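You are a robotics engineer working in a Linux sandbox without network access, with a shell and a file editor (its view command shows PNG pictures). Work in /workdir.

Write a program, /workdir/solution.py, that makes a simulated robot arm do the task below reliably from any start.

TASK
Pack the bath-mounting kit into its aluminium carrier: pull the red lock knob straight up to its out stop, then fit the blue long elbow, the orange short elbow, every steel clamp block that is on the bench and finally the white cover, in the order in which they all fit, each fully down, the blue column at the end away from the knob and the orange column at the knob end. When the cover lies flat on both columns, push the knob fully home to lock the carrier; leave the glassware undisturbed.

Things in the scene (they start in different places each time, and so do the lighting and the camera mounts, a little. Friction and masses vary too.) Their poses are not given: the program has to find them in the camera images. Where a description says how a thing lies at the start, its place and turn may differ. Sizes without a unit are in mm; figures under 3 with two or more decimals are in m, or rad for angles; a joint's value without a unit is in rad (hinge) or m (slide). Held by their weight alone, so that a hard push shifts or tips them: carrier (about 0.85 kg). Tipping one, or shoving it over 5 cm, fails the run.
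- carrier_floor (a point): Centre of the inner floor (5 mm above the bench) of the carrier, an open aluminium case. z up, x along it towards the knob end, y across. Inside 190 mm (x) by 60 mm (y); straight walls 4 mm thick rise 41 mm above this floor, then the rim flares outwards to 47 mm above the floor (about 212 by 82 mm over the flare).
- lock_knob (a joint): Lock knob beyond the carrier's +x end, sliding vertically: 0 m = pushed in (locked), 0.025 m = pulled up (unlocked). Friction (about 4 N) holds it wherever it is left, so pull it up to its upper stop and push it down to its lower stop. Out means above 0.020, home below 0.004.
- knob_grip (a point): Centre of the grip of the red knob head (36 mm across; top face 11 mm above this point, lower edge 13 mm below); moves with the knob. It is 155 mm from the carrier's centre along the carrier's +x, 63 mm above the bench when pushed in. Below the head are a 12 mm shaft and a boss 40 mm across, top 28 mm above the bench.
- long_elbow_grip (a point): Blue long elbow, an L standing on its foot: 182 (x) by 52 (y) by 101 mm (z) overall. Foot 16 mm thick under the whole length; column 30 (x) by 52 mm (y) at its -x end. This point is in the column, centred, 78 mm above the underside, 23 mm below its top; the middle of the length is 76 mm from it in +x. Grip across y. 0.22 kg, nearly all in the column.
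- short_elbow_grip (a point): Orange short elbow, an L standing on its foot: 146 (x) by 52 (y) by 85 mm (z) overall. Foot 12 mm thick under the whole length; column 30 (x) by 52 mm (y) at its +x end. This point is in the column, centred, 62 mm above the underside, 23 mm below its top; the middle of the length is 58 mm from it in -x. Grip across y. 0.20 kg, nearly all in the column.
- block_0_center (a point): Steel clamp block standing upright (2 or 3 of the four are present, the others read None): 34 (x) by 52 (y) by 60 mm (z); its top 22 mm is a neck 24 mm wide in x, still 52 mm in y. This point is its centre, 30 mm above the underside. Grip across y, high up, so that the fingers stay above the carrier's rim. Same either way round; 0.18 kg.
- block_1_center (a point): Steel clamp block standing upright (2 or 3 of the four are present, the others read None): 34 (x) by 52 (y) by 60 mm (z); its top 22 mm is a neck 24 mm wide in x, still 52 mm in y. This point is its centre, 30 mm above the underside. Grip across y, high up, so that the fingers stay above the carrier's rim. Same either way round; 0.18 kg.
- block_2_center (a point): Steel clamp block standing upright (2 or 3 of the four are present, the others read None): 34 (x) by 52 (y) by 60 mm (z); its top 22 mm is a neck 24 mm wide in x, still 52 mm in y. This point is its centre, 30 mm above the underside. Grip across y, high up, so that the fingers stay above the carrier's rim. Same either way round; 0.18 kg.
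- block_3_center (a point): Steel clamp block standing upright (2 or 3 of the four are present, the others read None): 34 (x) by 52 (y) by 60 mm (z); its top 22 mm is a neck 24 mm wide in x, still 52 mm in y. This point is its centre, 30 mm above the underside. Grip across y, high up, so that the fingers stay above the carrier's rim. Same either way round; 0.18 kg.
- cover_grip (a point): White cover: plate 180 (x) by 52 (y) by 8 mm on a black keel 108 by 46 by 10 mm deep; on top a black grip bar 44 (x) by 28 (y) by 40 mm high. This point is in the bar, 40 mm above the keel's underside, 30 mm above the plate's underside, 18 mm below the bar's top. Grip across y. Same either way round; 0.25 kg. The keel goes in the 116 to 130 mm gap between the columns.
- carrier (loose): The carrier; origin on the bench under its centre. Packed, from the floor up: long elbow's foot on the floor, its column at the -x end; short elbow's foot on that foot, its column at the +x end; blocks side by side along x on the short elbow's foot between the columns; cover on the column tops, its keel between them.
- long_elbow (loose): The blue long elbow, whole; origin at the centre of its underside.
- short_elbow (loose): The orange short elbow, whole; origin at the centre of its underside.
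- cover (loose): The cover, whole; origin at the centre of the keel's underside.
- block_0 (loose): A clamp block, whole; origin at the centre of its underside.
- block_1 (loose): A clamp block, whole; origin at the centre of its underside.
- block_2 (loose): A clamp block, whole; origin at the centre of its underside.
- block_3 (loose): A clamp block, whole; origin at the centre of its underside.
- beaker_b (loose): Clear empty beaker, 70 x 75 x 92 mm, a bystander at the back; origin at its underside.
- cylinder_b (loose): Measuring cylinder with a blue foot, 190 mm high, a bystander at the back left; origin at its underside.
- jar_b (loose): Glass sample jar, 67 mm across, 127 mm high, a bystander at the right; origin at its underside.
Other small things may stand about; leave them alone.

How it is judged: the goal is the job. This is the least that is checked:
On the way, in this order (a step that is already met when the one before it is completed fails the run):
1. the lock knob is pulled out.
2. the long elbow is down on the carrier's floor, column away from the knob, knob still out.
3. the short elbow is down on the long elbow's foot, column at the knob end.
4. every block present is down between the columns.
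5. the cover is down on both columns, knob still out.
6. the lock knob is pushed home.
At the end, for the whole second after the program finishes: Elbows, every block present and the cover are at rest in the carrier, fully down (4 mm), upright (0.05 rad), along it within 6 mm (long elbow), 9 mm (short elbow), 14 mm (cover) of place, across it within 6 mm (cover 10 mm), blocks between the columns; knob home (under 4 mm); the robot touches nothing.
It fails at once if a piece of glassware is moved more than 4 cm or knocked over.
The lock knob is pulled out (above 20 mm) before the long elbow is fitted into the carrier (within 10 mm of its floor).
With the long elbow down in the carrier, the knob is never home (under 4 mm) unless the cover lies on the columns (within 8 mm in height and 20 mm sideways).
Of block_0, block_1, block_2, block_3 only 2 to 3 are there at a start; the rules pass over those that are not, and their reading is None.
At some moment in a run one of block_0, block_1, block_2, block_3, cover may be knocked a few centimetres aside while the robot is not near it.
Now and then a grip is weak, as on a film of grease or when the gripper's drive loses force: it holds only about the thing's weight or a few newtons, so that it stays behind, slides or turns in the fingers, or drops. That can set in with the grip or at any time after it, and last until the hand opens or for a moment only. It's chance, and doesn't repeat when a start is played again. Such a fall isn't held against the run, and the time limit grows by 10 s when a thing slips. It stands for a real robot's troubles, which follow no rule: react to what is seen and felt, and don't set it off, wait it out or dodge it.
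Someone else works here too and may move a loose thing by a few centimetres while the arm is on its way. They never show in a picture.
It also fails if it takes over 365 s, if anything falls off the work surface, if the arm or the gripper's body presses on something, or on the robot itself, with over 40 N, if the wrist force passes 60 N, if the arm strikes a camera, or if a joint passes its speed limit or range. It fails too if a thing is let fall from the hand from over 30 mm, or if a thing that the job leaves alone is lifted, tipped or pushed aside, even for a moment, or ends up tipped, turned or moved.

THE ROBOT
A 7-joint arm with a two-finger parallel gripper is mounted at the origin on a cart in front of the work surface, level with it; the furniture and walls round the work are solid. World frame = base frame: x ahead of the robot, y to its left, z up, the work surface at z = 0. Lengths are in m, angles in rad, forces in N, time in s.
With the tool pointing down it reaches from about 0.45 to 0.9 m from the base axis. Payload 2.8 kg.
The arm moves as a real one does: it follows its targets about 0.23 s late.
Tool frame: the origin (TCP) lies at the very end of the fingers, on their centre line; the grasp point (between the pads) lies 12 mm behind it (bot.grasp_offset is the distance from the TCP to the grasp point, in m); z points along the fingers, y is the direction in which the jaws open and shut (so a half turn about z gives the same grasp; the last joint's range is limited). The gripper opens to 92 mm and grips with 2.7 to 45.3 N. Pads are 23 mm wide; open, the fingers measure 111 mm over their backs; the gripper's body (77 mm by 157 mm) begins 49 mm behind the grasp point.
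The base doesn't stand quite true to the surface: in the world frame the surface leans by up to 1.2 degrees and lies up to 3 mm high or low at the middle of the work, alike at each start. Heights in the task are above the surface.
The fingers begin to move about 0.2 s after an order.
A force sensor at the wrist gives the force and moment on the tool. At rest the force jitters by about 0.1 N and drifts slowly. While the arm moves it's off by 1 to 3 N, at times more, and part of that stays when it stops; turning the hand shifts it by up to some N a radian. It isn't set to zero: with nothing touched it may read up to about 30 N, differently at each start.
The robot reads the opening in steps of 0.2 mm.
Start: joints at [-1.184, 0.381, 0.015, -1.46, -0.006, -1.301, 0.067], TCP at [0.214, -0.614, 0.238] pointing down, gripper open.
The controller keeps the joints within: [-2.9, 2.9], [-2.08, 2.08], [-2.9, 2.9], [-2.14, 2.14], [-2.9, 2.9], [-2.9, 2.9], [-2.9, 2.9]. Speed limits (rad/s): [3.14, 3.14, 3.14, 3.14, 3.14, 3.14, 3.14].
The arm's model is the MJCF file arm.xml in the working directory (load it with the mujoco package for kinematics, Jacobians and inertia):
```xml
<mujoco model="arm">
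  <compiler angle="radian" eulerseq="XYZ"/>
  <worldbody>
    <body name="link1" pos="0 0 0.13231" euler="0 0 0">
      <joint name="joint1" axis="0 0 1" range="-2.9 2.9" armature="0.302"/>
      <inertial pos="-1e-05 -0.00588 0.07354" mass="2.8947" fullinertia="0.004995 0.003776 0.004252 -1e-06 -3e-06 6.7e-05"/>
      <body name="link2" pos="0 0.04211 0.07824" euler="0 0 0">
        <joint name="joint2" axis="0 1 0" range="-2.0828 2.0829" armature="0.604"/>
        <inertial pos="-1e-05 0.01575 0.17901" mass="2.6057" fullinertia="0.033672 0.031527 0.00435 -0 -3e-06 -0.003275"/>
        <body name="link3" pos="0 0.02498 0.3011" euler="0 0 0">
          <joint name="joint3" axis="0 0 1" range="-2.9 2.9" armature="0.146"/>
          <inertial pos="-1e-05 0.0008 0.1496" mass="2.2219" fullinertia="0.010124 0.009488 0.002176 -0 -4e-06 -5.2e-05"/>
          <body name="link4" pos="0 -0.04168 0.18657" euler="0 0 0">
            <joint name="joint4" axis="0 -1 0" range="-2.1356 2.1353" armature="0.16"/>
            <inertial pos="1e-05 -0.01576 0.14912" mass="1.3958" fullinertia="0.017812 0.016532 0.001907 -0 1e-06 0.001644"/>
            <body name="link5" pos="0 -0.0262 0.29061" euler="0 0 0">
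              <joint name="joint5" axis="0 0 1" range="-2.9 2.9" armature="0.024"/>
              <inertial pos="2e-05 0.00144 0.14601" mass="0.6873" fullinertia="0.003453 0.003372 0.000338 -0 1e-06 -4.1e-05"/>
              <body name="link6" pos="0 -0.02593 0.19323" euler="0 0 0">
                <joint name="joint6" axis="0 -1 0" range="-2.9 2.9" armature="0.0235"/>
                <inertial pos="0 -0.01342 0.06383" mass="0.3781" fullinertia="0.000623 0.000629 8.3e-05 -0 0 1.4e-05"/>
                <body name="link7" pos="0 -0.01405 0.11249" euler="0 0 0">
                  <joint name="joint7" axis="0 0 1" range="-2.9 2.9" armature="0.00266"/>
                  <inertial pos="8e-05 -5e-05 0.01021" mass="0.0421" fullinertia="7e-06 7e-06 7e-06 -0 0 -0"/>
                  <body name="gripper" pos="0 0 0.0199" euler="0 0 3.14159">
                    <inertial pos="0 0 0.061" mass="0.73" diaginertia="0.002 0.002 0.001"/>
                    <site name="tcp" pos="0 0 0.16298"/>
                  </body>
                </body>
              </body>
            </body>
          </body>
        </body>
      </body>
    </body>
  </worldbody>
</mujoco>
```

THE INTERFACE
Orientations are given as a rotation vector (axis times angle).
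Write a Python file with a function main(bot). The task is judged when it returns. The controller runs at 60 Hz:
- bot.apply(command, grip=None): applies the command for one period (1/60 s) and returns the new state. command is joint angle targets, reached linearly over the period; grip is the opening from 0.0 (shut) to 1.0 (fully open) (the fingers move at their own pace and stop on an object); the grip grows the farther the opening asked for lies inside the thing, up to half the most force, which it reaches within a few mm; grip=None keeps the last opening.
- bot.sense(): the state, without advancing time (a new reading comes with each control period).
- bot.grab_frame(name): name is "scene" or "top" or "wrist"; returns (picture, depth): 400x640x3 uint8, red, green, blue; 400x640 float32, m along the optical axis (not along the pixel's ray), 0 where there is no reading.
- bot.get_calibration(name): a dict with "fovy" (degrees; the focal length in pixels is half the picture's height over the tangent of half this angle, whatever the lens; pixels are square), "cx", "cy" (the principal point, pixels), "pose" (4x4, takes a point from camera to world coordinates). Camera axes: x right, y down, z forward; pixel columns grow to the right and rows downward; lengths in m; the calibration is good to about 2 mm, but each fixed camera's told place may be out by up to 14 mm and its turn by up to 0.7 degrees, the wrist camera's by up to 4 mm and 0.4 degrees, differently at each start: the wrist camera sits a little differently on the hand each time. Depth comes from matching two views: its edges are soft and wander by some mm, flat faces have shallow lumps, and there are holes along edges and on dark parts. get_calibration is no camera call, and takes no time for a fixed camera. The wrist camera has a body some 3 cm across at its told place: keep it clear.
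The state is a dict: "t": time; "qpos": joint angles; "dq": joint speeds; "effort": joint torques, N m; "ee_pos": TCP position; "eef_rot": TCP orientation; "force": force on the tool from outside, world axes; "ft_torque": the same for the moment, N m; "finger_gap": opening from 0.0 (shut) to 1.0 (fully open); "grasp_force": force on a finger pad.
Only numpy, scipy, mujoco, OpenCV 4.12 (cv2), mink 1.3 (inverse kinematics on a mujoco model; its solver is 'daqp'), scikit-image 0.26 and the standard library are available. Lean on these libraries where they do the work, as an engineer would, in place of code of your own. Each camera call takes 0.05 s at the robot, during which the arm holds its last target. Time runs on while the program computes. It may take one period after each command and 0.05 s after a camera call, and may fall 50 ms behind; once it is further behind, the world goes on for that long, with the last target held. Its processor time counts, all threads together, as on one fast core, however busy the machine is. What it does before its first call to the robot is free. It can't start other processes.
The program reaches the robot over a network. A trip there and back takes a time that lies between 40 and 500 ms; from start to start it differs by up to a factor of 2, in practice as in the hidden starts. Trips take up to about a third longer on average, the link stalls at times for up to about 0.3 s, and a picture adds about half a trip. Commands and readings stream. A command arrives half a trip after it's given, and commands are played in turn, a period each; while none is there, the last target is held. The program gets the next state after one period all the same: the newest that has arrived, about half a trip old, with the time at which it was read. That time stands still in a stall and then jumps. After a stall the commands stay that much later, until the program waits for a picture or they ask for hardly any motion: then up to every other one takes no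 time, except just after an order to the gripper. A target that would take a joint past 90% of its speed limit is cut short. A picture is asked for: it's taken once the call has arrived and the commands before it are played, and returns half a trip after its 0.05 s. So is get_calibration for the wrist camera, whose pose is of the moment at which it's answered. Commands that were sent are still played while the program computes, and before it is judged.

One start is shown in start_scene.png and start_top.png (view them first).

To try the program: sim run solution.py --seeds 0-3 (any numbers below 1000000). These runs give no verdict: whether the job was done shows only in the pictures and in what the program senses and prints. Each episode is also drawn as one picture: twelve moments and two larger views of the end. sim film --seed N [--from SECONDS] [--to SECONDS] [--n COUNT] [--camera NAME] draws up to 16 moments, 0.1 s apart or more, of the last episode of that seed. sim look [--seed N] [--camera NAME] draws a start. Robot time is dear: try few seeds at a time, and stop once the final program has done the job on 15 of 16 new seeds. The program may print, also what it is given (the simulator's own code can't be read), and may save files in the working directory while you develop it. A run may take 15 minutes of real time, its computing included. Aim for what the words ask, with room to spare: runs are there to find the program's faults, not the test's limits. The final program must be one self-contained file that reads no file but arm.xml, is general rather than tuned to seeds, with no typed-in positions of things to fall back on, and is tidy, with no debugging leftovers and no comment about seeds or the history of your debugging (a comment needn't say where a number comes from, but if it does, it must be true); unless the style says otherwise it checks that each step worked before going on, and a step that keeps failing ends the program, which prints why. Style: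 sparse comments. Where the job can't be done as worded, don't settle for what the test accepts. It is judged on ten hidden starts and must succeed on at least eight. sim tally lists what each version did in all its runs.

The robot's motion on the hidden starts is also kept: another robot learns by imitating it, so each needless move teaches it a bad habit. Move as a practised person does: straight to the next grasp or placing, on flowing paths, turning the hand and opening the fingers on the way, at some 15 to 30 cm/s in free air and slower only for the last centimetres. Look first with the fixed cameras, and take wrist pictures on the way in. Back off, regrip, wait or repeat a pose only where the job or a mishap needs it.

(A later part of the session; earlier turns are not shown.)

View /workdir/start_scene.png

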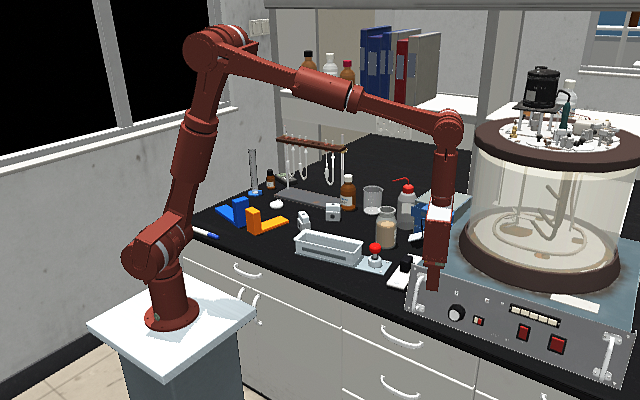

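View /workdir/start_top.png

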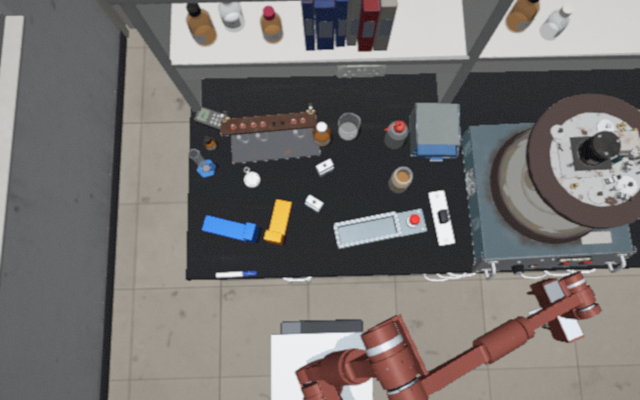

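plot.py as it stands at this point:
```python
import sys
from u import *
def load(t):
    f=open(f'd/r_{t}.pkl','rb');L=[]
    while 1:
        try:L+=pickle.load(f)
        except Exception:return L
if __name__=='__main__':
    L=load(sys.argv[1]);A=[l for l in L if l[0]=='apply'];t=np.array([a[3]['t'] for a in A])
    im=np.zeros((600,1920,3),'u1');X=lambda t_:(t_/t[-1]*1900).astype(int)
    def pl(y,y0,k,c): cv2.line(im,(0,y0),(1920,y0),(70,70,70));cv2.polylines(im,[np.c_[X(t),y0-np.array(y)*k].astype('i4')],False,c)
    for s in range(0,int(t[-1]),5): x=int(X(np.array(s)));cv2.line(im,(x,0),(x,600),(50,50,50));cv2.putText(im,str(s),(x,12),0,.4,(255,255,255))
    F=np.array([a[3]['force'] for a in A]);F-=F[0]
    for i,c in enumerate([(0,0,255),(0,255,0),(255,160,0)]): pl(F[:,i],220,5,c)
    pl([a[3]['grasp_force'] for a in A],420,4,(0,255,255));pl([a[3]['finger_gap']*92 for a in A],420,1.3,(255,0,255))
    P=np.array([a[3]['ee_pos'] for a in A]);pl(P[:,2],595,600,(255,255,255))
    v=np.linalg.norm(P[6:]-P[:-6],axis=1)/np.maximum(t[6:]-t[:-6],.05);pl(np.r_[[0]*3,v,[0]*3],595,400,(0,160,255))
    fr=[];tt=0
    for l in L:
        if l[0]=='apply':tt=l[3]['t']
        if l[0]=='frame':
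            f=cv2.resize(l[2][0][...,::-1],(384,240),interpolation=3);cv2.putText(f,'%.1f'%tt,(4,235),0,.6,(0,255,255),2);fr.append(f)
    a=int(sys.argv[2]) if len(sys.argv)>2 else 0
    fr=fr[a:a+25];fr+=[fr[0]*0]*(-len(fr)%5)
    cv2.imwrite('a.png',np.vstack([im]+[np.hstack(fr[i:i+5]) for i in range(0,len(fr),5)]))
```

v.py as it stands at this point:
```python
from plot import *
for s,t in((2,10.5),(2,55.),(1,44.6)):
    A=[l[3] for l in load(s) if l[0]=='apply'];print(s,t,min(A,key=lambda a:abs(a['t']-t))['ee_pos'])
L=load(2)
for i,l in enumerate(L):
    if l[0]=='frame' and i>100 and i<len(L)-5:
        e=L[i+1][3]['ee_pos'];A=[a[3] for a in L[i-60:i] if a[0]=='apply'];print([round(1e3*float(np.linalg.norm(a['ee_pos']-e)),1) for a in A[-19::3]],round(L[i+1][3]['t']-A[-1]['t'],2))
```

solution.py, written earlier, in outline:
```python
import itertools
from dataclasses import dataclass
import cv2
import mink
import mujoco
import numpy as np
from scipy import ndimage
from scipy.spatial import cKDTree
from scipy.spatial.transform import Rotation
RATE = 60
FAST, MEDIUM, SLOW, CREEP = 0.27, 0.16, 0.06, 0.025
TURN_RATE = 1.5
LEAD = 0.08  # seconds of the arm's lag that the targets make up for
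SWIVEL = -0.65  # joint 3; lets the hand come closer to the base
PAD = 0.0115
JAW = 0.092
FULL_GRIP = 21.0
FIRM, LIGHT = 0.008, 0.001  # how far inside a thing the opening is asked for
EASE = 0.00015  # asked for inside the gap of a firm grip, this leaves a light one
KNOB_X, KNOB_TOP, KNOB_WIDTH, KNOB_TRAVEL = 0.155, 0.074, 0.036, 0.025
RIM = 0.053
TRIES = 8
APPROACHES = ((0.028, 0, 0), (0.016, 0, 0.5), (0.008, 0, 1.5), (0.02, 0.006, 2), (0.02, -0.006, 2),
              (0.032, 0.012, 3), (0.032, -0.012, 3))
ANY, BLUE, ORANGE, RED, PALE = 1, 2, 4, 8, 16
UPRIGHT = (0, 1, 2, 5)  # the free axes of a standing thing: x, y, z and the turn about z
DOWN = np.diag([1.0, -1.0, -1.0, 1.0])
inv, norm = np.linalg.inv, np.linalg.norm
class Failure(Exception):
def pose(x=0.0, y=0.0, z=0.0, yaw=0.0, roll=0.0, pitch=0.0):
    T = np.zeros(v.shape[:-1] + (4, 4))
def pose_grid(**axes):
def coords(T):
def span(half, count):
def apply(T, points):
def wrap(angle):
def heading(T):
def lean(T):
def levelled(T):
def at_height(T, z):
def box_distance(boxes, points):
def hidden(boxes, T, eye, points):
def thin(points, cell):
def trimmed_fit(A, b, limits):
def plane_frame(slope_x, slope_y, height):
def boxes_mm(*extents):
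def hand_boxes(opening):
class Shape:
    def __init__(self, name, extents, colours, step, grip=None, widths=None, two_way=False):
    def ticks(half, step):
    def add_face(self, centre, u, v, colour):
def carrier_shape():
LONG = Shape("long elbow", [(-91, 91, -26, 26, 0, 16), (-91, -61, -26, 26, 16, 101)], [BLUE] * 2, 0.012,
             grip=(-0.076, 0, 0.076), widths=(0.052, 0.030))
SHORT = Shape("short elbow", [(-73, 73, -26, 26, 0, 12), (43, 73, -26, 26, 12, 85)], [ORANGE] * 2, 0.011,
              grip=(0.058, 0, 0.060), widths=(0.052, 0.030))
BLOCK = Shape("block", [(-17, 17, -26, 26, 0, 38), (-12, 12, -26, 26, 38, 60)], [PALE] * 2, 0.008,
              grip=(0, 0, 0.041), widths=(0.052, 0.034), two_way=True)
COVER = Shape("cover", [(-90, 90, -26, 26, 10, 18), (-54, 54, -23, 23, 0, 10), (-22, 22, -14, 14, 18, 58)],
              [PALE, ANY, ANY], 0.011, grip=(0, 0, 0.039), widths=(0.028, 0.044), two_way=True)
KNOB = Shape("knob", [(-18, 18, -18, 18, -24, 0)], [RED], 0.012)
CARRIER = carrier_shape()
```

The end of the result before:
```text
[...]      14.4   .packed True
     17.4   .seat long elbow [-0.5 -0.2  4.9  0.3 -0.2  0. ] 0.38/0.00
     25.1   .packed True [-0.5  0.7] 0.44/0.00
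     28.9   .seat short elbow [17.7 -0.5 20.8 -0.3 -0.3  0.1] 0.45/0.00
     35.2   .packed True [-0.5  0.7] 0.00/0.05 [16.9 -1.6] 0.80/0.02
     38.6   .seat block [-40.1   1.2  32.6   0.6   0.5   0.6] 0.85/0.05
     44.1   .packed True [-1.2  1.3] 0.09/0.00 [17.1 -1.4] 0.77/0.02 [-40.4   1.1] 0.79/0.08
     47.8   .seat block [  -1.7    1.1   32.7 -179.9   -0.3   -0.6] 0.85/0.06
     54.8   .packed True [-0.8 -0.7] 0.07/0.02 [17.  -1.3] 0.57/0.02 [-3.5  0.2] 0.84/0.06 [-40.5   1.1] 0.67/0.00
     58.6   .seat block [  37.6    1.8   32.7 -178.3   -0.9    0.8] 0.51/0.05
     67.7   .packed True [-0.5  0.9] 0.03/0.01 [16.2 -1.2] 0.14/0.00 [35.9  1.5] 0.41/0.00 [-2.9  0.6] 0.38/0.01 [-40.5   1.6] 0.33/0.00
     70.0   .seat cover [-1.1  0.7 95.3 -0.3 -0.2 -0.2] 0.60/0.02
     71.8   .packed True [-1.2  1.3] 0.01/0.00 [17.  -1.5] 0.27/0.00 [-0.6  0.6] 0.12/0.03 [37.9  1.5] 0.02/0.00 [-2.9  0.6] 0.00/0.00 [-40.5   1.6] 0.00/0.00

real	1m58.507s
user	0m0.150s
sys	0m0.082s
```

```bash
cd /workdir; cat d/log_4.txt; grep '\.carr' d/log_{2,6}.txt; python plot.py 4 5; cat > v.py <<'E'
from plot import *
import solution as S, mujoco
m=mujoco.MjModel.from_xml_path('arm.xml');d=mujoco.MjData(m)
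for s in(2,4,6,9):
  L=load(s);o=[]
  for i,l in enumerate(L):
    if l[0]=='frame' and i>100 and i<len(L)-5:
        d.qpos[:]=L[i-1][1];mujoco.mj_kinematics(m,d);o.append(1e3*np.linalg.norm(L[i+1][3]['ee_pos']-d.site_xpos[0]))
  print(np.round(o,1))
A=[l[3] for l in load(9) if l[0]=='apply'];print(min(A,key=lambda a:abs(a['t']-9.2))['ee_pos'])
E
python v.py; grep 'sight long' d/log_9.txt
```

View /workdir/a.png

```text
seed 4: ran (75.7 s, 0.63 s of it while the program computed)
  peaks (forces smoothed over 0.04 s; joint_speed as a share of its limit): {'wrist_N': 25.35, 'joint_speed': 0.65}
  printed:
      3.5   .carrier True [422.9   4.2   0.  -99.6] 0.30/0.00
      3.5   .knob True 0.1
      7.2   .knob True 25.5
      7.2 knob out
      9.2   .sight long elbow True [551.8  96.1   0.1  98.1   0.    0. ] 0.74/0.01
     14.2   .carrier True [419.1   4.4  -0.8 -98.7] 0.40/0.00
     14.2   .packed True
     14.2   .held [ 0.3 -0.9  0.9 -0.3 -0.2 -0.3] 0.38/0.01
     17.1   .seat long elbow [-0.8  0.4  4.6  0.1  0.2  0.2] 0.33/0.00
     17.1 long elbow packed
     20.2   .sight short elbow True [ 545.  -358.4    0.1  -57.4    0.     0. ] 0.82/0.01
     24.9   .carrier True [420.4   4.   -0.1 -99. ] 0.37/0.00
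     24.9   .packed True [-0.8  1.4] 0.31/0.01
     24.9   .held [-0.6  0.3  1.6 -0.1  0.1  0.2] 0.38/0.02
     28.3   .seat short elbow [17.9  0.5 20.3 -0.1  0.2 -0.2] 0.37/0.00
     28.3 short elbow packed
     30.4   .sight block True [609.2 -69.6   0.3 150.8   0.    0. ] 0.87/0.02
     34.3   .carrier True [420.6   3.8  -0.2 -99.2] 0.39/0.00
     34.3   .packed True [-1.2 -0.7] 0.05/0.00 [18.  -0.2] 0.73/0.04
     34.3   .held [ 1.2 -0.3  0.5 -0.4  0.5 -0.7] 0.87/0.03
     37.6   .seat block [ -27.     0.7   32.8 -178.8   -0.3   -0.8] 0.88/0.03
     37.6 block packed
     39.8   .sight block True [681.2 126.2   0.5  -0.7   0.    0. ] 0.96/0.02
     41.6   .sight block True [680.5 126.6  -0.1 179.5   0.    0. ] 0.83/0.05
     46.3   .held [-0.1 -1.9  0.7  0.1 -0.7  0.1] 0.77/0.03
     51.4   .sight block True [649.6  89.8  -0.1  -0.1   0.    0. ] 0.89/0.00
     55.9   .carrier True [419.3   3.9  -0.2 -98.6] 0.31/0.00
     55.9   .packed True [-2.9  0.3] 0.25/0.00 [17.2  0.2] 0.17/0.00 [-27.5   1.2] 0.78/0.10
     55.9   .held [-0.4  0.8  0.9  0.4 -0.2  1. ] 0.83/0.06
     59.2   .seat block [  25.    -0.1   32.6 -179.9   -0.1    0.4] 0.84/0.07
     59.2 block packed
     61.3   .sight cover True [424.2 231.9   0.   80.6   0.    0. ] 0.83/0.05
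     65.4   .carrier True [420.    3.7   0.6 -98.9] 0.17/0.00
     65.4   .packed True [-1.7  0.5] 0.14/0.00 [18.1  0.5] 0.13/0.00 [23.9 -0.3] 0.42/0.06 [-25.7  -0. ] 0.36/0.12
     65.4   .held [-1.4  0.4  0.3 -0.1  0.4 -0.3] 0.58/0.01
     67.4   .seat cover [ -0.7  -2.2  95.9 178.3  -0.4   0.1] 0.53/0.04
     67.4 cover packed
     69.2   .carrier True [420.3   4.1   0.1 -98.6] 0.25/0.00
     69.2   .knob True 24.6
     69.2   .packed True [-1.7  0.5] 0.00/0.00 [18.1  0.5] 0.00/0.00 [-0.4  1.9] 0.34/0.00 [23.9 -0.3] 0.00/0.00 [-25.7  -0. ] 0.00/0.00
     73.1   .knob True -0.3
     74.0 knob home: the kit is packed and locked
seed 4 drawn, picture: /workdir/pics/film_21_4.png
1 run
d/log_2.txt:      3.6   .carrier True [ 556.  -120.3    0.   -98.9] 0.34/0.01
d/log_2.txt:     16.1   .carrier True [ 554.2 -118.5   -0.8  -98.6] 0.32/0.01
d/log_2.txt:     27.2   .carrier True [ 555.2 -118.9   -0.9  -98.6] 0.38/0.00
d/log_2.txt:     37.3   .carrier True [ 554.9 -118.9   -0.3  -98.7] 0.39/0.01
d/log_2.txt:     47.0   .carrier True [ 555.  -118.1    0.6  -98.5] 0.35/0.00
d/log_2.txt:     59.5   .carrier True [ 555.  -116.8   -0.   -98.6] 0.30/0.00
d/log_2.txt:     69.9   .carrier True [ 554.6 -119.3   -0.2  -98.3] 0.21/0.00
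d/log_2.txt:     74.1   .carrier True [ 555.6 -119.7    0.1  -98.4] 0.27/0.00
d/log_6.txt:      3.4   .carrier True [421.1 -92.7  -0.  -93.2] 0.35/0.00
d/log_6.txt:     15.8   .carrier True [417.8 -92.6  -0.1 -92.8] 0.50/0.00
d/log_6.txt:     26.1   .carrier True [419.3 -91.7  -0.2 -92.7] 0.34/0.02
d/log_6.txt:     36.7   .carrier True [418.7 -91.4  -0.  -92.9] 0.38/0.00
d/log_6.txt:     46.7   .carrier True [418.9 -91.7  -0.  -92.5] 0.26/0.00
d/log_6.txt:     59.9   .carrier True [418.4 -91.7  -0.2 -92.8] 0.26/0.00
d/log_6.txt:     70.5   .carrier True [417.6 -94.   -0.  -92.7] 0.21/0.00
d/log_6.txt:     74.7   .carrier True [420.3 -92.    0.3 -92.6] 0.24/0.00
[0.6 0.9 1.8 0.6 1.4 0.3 0.2 0.7 0.1 1.7 1.3 0.3 0.3 0.5 1.6 0.3 0.9 1.  0.2 1.4 0.3 1.4]
[0.4 0.3 0.3 0.8 1.7 0.7 0.4 1.5 0.5 0.5 1.4 0.7 0.4 0.5 0.4 0.7 1.5 1.3 0.4 1.  0.4 1.4]
[0.4 1.  2.3 0.5 1.1 0.7 0.3 1.3 1.1 0.2 1.2 0.3 0.5 1.5 0.7 0.2 1.4 2.  0.4 1.5 0.2 1.3]
[0.6 0.2 1.  0.5 1.1 0.4 0.4 1.4 0.5 0.3 1.3 0.6 1.4 0.7 0.5 1.4 1.1 0.5 0.6 0.5 0.7 0.3 1.4]
[0.5381 0.0656 0.1455]
      9.7   .sight long elbow True [479.  176.   -0.4 170.2   0.    0. ] 0.74/0.04
```

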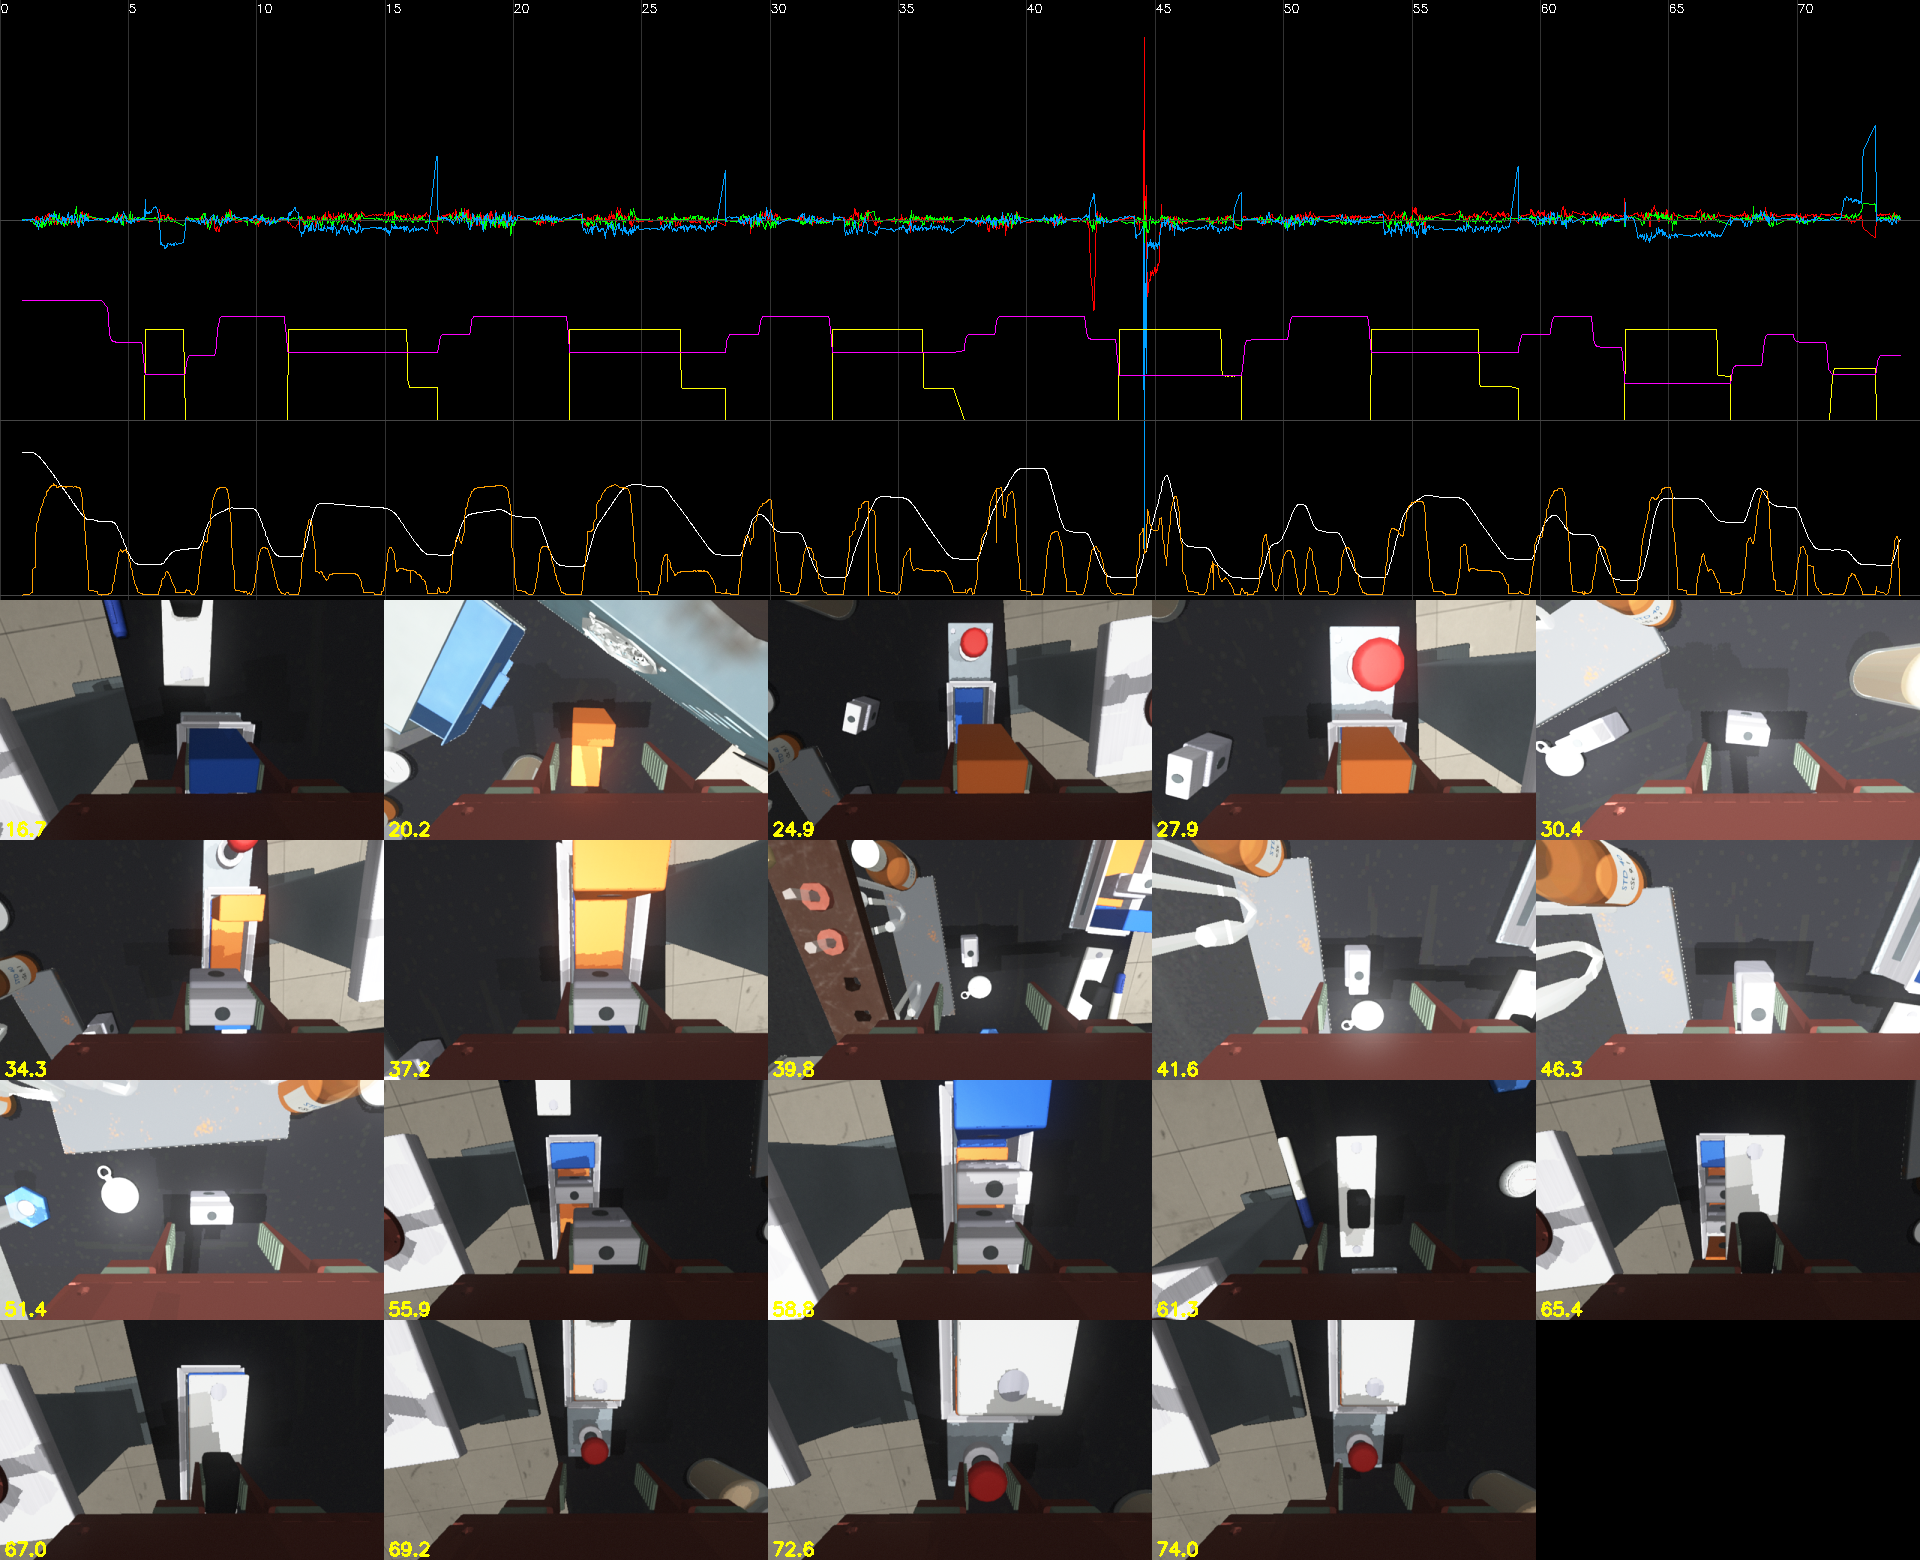

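```bash
cd /workdir; cat > replay.py <<'E'
from plot import *
class Replay:
    def __init__(s,t): s.L=load(t);s.i=0;s.last=s.L[0][1];s.cmds=[];s.nf=0
    def sense(s):
        if s.L[s.i][0]=='sense': s.last=s.L[s.i][1];s.i+=1
        elif s.L[s.i][0]=='apply': s.last=s.L[s.i][3]
        return s.last
    def get_calibration(s,n):
        s.i+=1;return [l[2] for l in s.L if l[0]=='cal' and l[1]==n][0]
    def grab_frame(s,n):
        while s.L[s.i][0]!='frame': s.i+=1
        s.i+=1;s.nf+=1;return s.L[s.i-1][2]
    def apply(s,q,g=None):
        if s.L[s.i][0]=='apply': s.last=s.L[s.i][3];s.i+=1
        return s.last
def views(j,t):
    import solution as S
    L=load(t)
    for i,l in enumerate(L[:-1]):
        if l[0]=='frame' and l[1]=='wrist':
            s=L[i+1][-1];yield s['t'],S.View(l[2],j.camera.calibration,S.inv(j.arm.bench)@tool(s)@j.camera.tilt@j.camera.mount),S.inv(j.arm.bench)@tool(s)
E
cat > v.py <<'E'
from replay import *
import solution as S, mujoco
ims=[]
for sd in(4,2):
    j=S.Job(Replay(sd));j.approach_knob();P=[]
    for t,v,T in views(j,sd):
        p=v.points[v.solid(.005)&(v.points[...,2]>.1)];P.append(p[S.box_distance(S.boxes_mm((-25,40,-95,95,-200,12)),S.apply(S.inv(T),p))>0][::3])
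    P=np.vstack(P);C=j.clutter[j.clutter[:,2]>.1]
    a=scat(-P[:,1],-P[:,0],np.array([255,200,100]),(-420,540),(-860,-540),2);b=scat(-C[:,1],-C[:,0],np.array([0,0,255]),(-420,540),(-860,-540),2)
    a[cv2.dilate((b[...,0]==0).astype('u1'),np.ones((3,3)))>0]=(0,0,255);ims.append(a)
k=abs(P[:,1]-.12)<.08;C=C[abs(C[:,1]-.12)<.08];print('rack z',np.percentile(C[C[:,0]<.85,2],[5,50,95,100]))
m=mujoco.MjModel.from_xml_path('arm.xml');d=mujoco.MjData(m)
L=load(6);A=[l for l in L if l[0]=='apply' and 15.2<l[3]['t']<19.1]
for l in A[::5]:
    d.qpos[:]=l[1];mujoco.mj_kinematics(m,d);print('%.2f'%l[3]['t'],d.site_xpos[0]*1e3,l[3]['ee_pos']*1e3,((l[3]['qpos']-l[1])*1e3).round(1))
cv2.imwrite('a.png',np.vstack(ims))
E
python v.py
```

View /workdir/a.png

```text
rack z [0.1375 0.239  0.2482 0.2504]
15.22 [484.4078 -16.5374 151.284 ] [476.9686  95.6786 156.9542] [235.4  -4.3  -2.9   8.8  -4.9 -10.4 163.8]
15.31 [484.3481 -15.7852 151.4093] [479.0708  74.2211 157.0016] [191.4  -8.4  -2.8   4.6  -7.4  -8.7 134.3]
15.38 [484.3476 -15.7794 151.4103] [480.7586  55.3232 156.9223] [153.2 -10.4  -2.9   2.4  -8.4  -7.9 108.1]
15.47 [484.3476 -15.7794 151.4103] [482.7731  31.623  156.5044] [104.3 -10.6  -2.9   1.1  -8.5  -6.1  73.9]
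15.54 [484.3476 -15.7794 151.4103] [484.1175  14.301  156.3687] [ 68.6 -10.3  -3.1   1.1  -8.   -4.2  50.5]
15.63 [484.3476 -15.7794 151.4103] [485.059   -1.819  155.2155] [34.  -7.8 -2.9  0.8 -5.4 -0.8 29.6]
15.69 [484.3476 -15.7794 151.4103] [484.9542  -8.4064 154.5823] [20.1 -6.2 -3.   0.9 -4.3 -0.8 18.9]
15.77 [484.3476 -15.7794 151.4103] [484.9995 -12.5455 153.7539] [10.  -4.3 -2.4  0.9 -2.3 -0.1 10.4]
16.25 [484.2278 -15.7749 151.3957] [484.4828 -15.511  151.501 ] [0.5 0.1 0.  0.4 0.1 0.2 0.2]
16.34 [481.9617 -15.6914 151.1206] [484.4592 -15.603  151.4506] [-2.4  5.1  0.2  5.9  3.3 -1.6 -2.7]
16.41 [474.6374 -15.4212 150.2313] [484.4491 -15.6562 151.4323] [-10.7  21.    0.6  23.8  13.8  -7.  -12.4]
16.48 [462.3642 -14.9685 148.7411] [484.4391 -15.7051 151.419 ] [-24.6  48.4   0.9  53.5  32.4 -15.7 -29.7]
16.57 [448.1804 -14.4453 147.0189] [484.34   -15.7375 151.2954] [-40.8  80.8   0.8  87.4  54.9 -24.5 -51.6]
16.67 [434.8734 -13.9549 145.2724] [482.9134 -15.9168 150.2618] [-55.7 111.1   0.7 115.8  76.2 -30.7 -72.9]
16.75 [424.6241 -13.5811 142.5315] [479.3981 -16.1817 149.6239] [-64.  126.7   0.3 133.4  86.7 -37.  -84.8]
16.79 [419.6895 -13.4109 137.7694] [476.95   -16.1036 149.4246] [-64.9 125.8  -0.  143.2  85.6 -47.  -85. ]
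16.89 [419.3424 -13.416  131.4389] [467.3167 -15.593  148.7043] [-50.9  93.1  -0.3 126.9  62.1 -55.6 -63.4]
16.99 [420.3433 -13.4711 125.1666] [454.0242 -14.8423 147.5413] [-31.1  47.9  -0.4  98.7  29.9 -61.9 -32.5]
17.05 [420.6039 -13.496  119.8424] [445.845  -14.4556 146.5462] [-18.9  18.3  -0.4  83.3   8.1 -69.2 -11.1]
17.05 [420.6425 -13.5114 114.945 ] [445.845  -14.4556 146.5462] [-16.5   8.7  -0.4  87.5  -0.1 -80.6  -3.5]
17.24 [420.6813 -13.5269 110.0142] [425.5757 -12.9642 139.3149] [  8.2 -39.3  -0.5  40.2 -33.9 -72.8  31.4]
17.32 [420.7207 -13.5425 105.0156] [422.7657 -12.1723 135.0732] [ 14.1 -50.1  -0.3  33.1 -43.  -72.8  40.1]
17.42 [420.7601 -13.5582 100.0158] [421.2791 -13.1741 131.5675] [ 15.5 -59.6  -0.4  28.8 -51.9 -73.2  47.5]
17.49 [420.7994 -13.5739  95.016 ] [421.0473 -13.5463 128.4734] [ 15.8 -65.6  -0.4  28.5 -57.2 -76.4  52.5]
17.58 [420.8388 -13.5896  90.0162] [420.8482 -13.746  123.6934] [ 15.6 -67.6  -0.5  27.4 -60.  -76.6  55.1]
17.65 [420.8782 -13.6053  85.0174] [420.7947 -13.612  119.904 ] [ 16.4 -71.1  -0.5  27.5 -64.1 -79.3  58.9]
17.74 [420.916  -13.6204  80.2202] [420.7939 -13.5861 114.5164] [ 16.2 -71.   -0.5  26.1 -65.4 -77.8  59.8]
17.81 [420.9468 -13.6327  76.3063] [420.8235 -13.5851 110.5383] [ 16.  -71.8  -0.4  25.3 -67.1 -77.3  61.2]
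17.93 [420.9681 -13.6411  73.6091] [420.8933 -13.5969 103.539 ] [ 13.7 -63.7  -0.2  21.4 -60.7 -67.2  55.1]
18.00 [420.981  -13.6463  71.9639] [420.9557 -13.4862  99.0219] [ 12.2 -58.2   0.2  18.9 -56.  -60.5  50.7]
18.08 [420.9876 -13.6489  71.1291] [421.0171 -13.4737  94.0203] [ 10.1 -49.7   0.4  15.6 -48.3 -50.9  43.6]
18.17 [420.9891 -13.6495  70.9416] [421.0599 -13.4865  89.0484] [  7.8 -39.6   0.5  12.1 -38.9 -40.   34.9]
18.23 [420.9879 -13.6491  71.0862] [421.0753 -13.503   85.6767] [  6.2 -32.1   0.5   9.6 -31.7 -32.1  28.3]
18.33 [420.9874 -13.6489  71.15  ] [421.0462 -13.5234  80.1017] [  3.7 -19.9   0.5   5.8 -19.9 -19.7  17.6]
18.42 [420.9874 -13.6489  71.1504] [421.0223 -13.5187  76.7583] [  2.2 -12.5   0.5   3.6 -12.7 -12.4  11.2]
18.48 [420.9874 -13.6489  71.1504] [421.0182 -13.5045  74.7448] [ 1.4 -8.1  0.5  2.3 -8.3 -8.   7.3]
18.56 [420.9874 -13.6489  71.1504] [421.0295 -13.4739  73.1479] [ 0.7 -4.5  0.6  1.3 -4.7 -4.5  4.1]
19.02 [420.9874 -13.6489  71.1504] [421.5033 -13.2268  71.785 ] [-0.  -1.3  0.6  0.7 -0.1 -0.4 -1.2]
```

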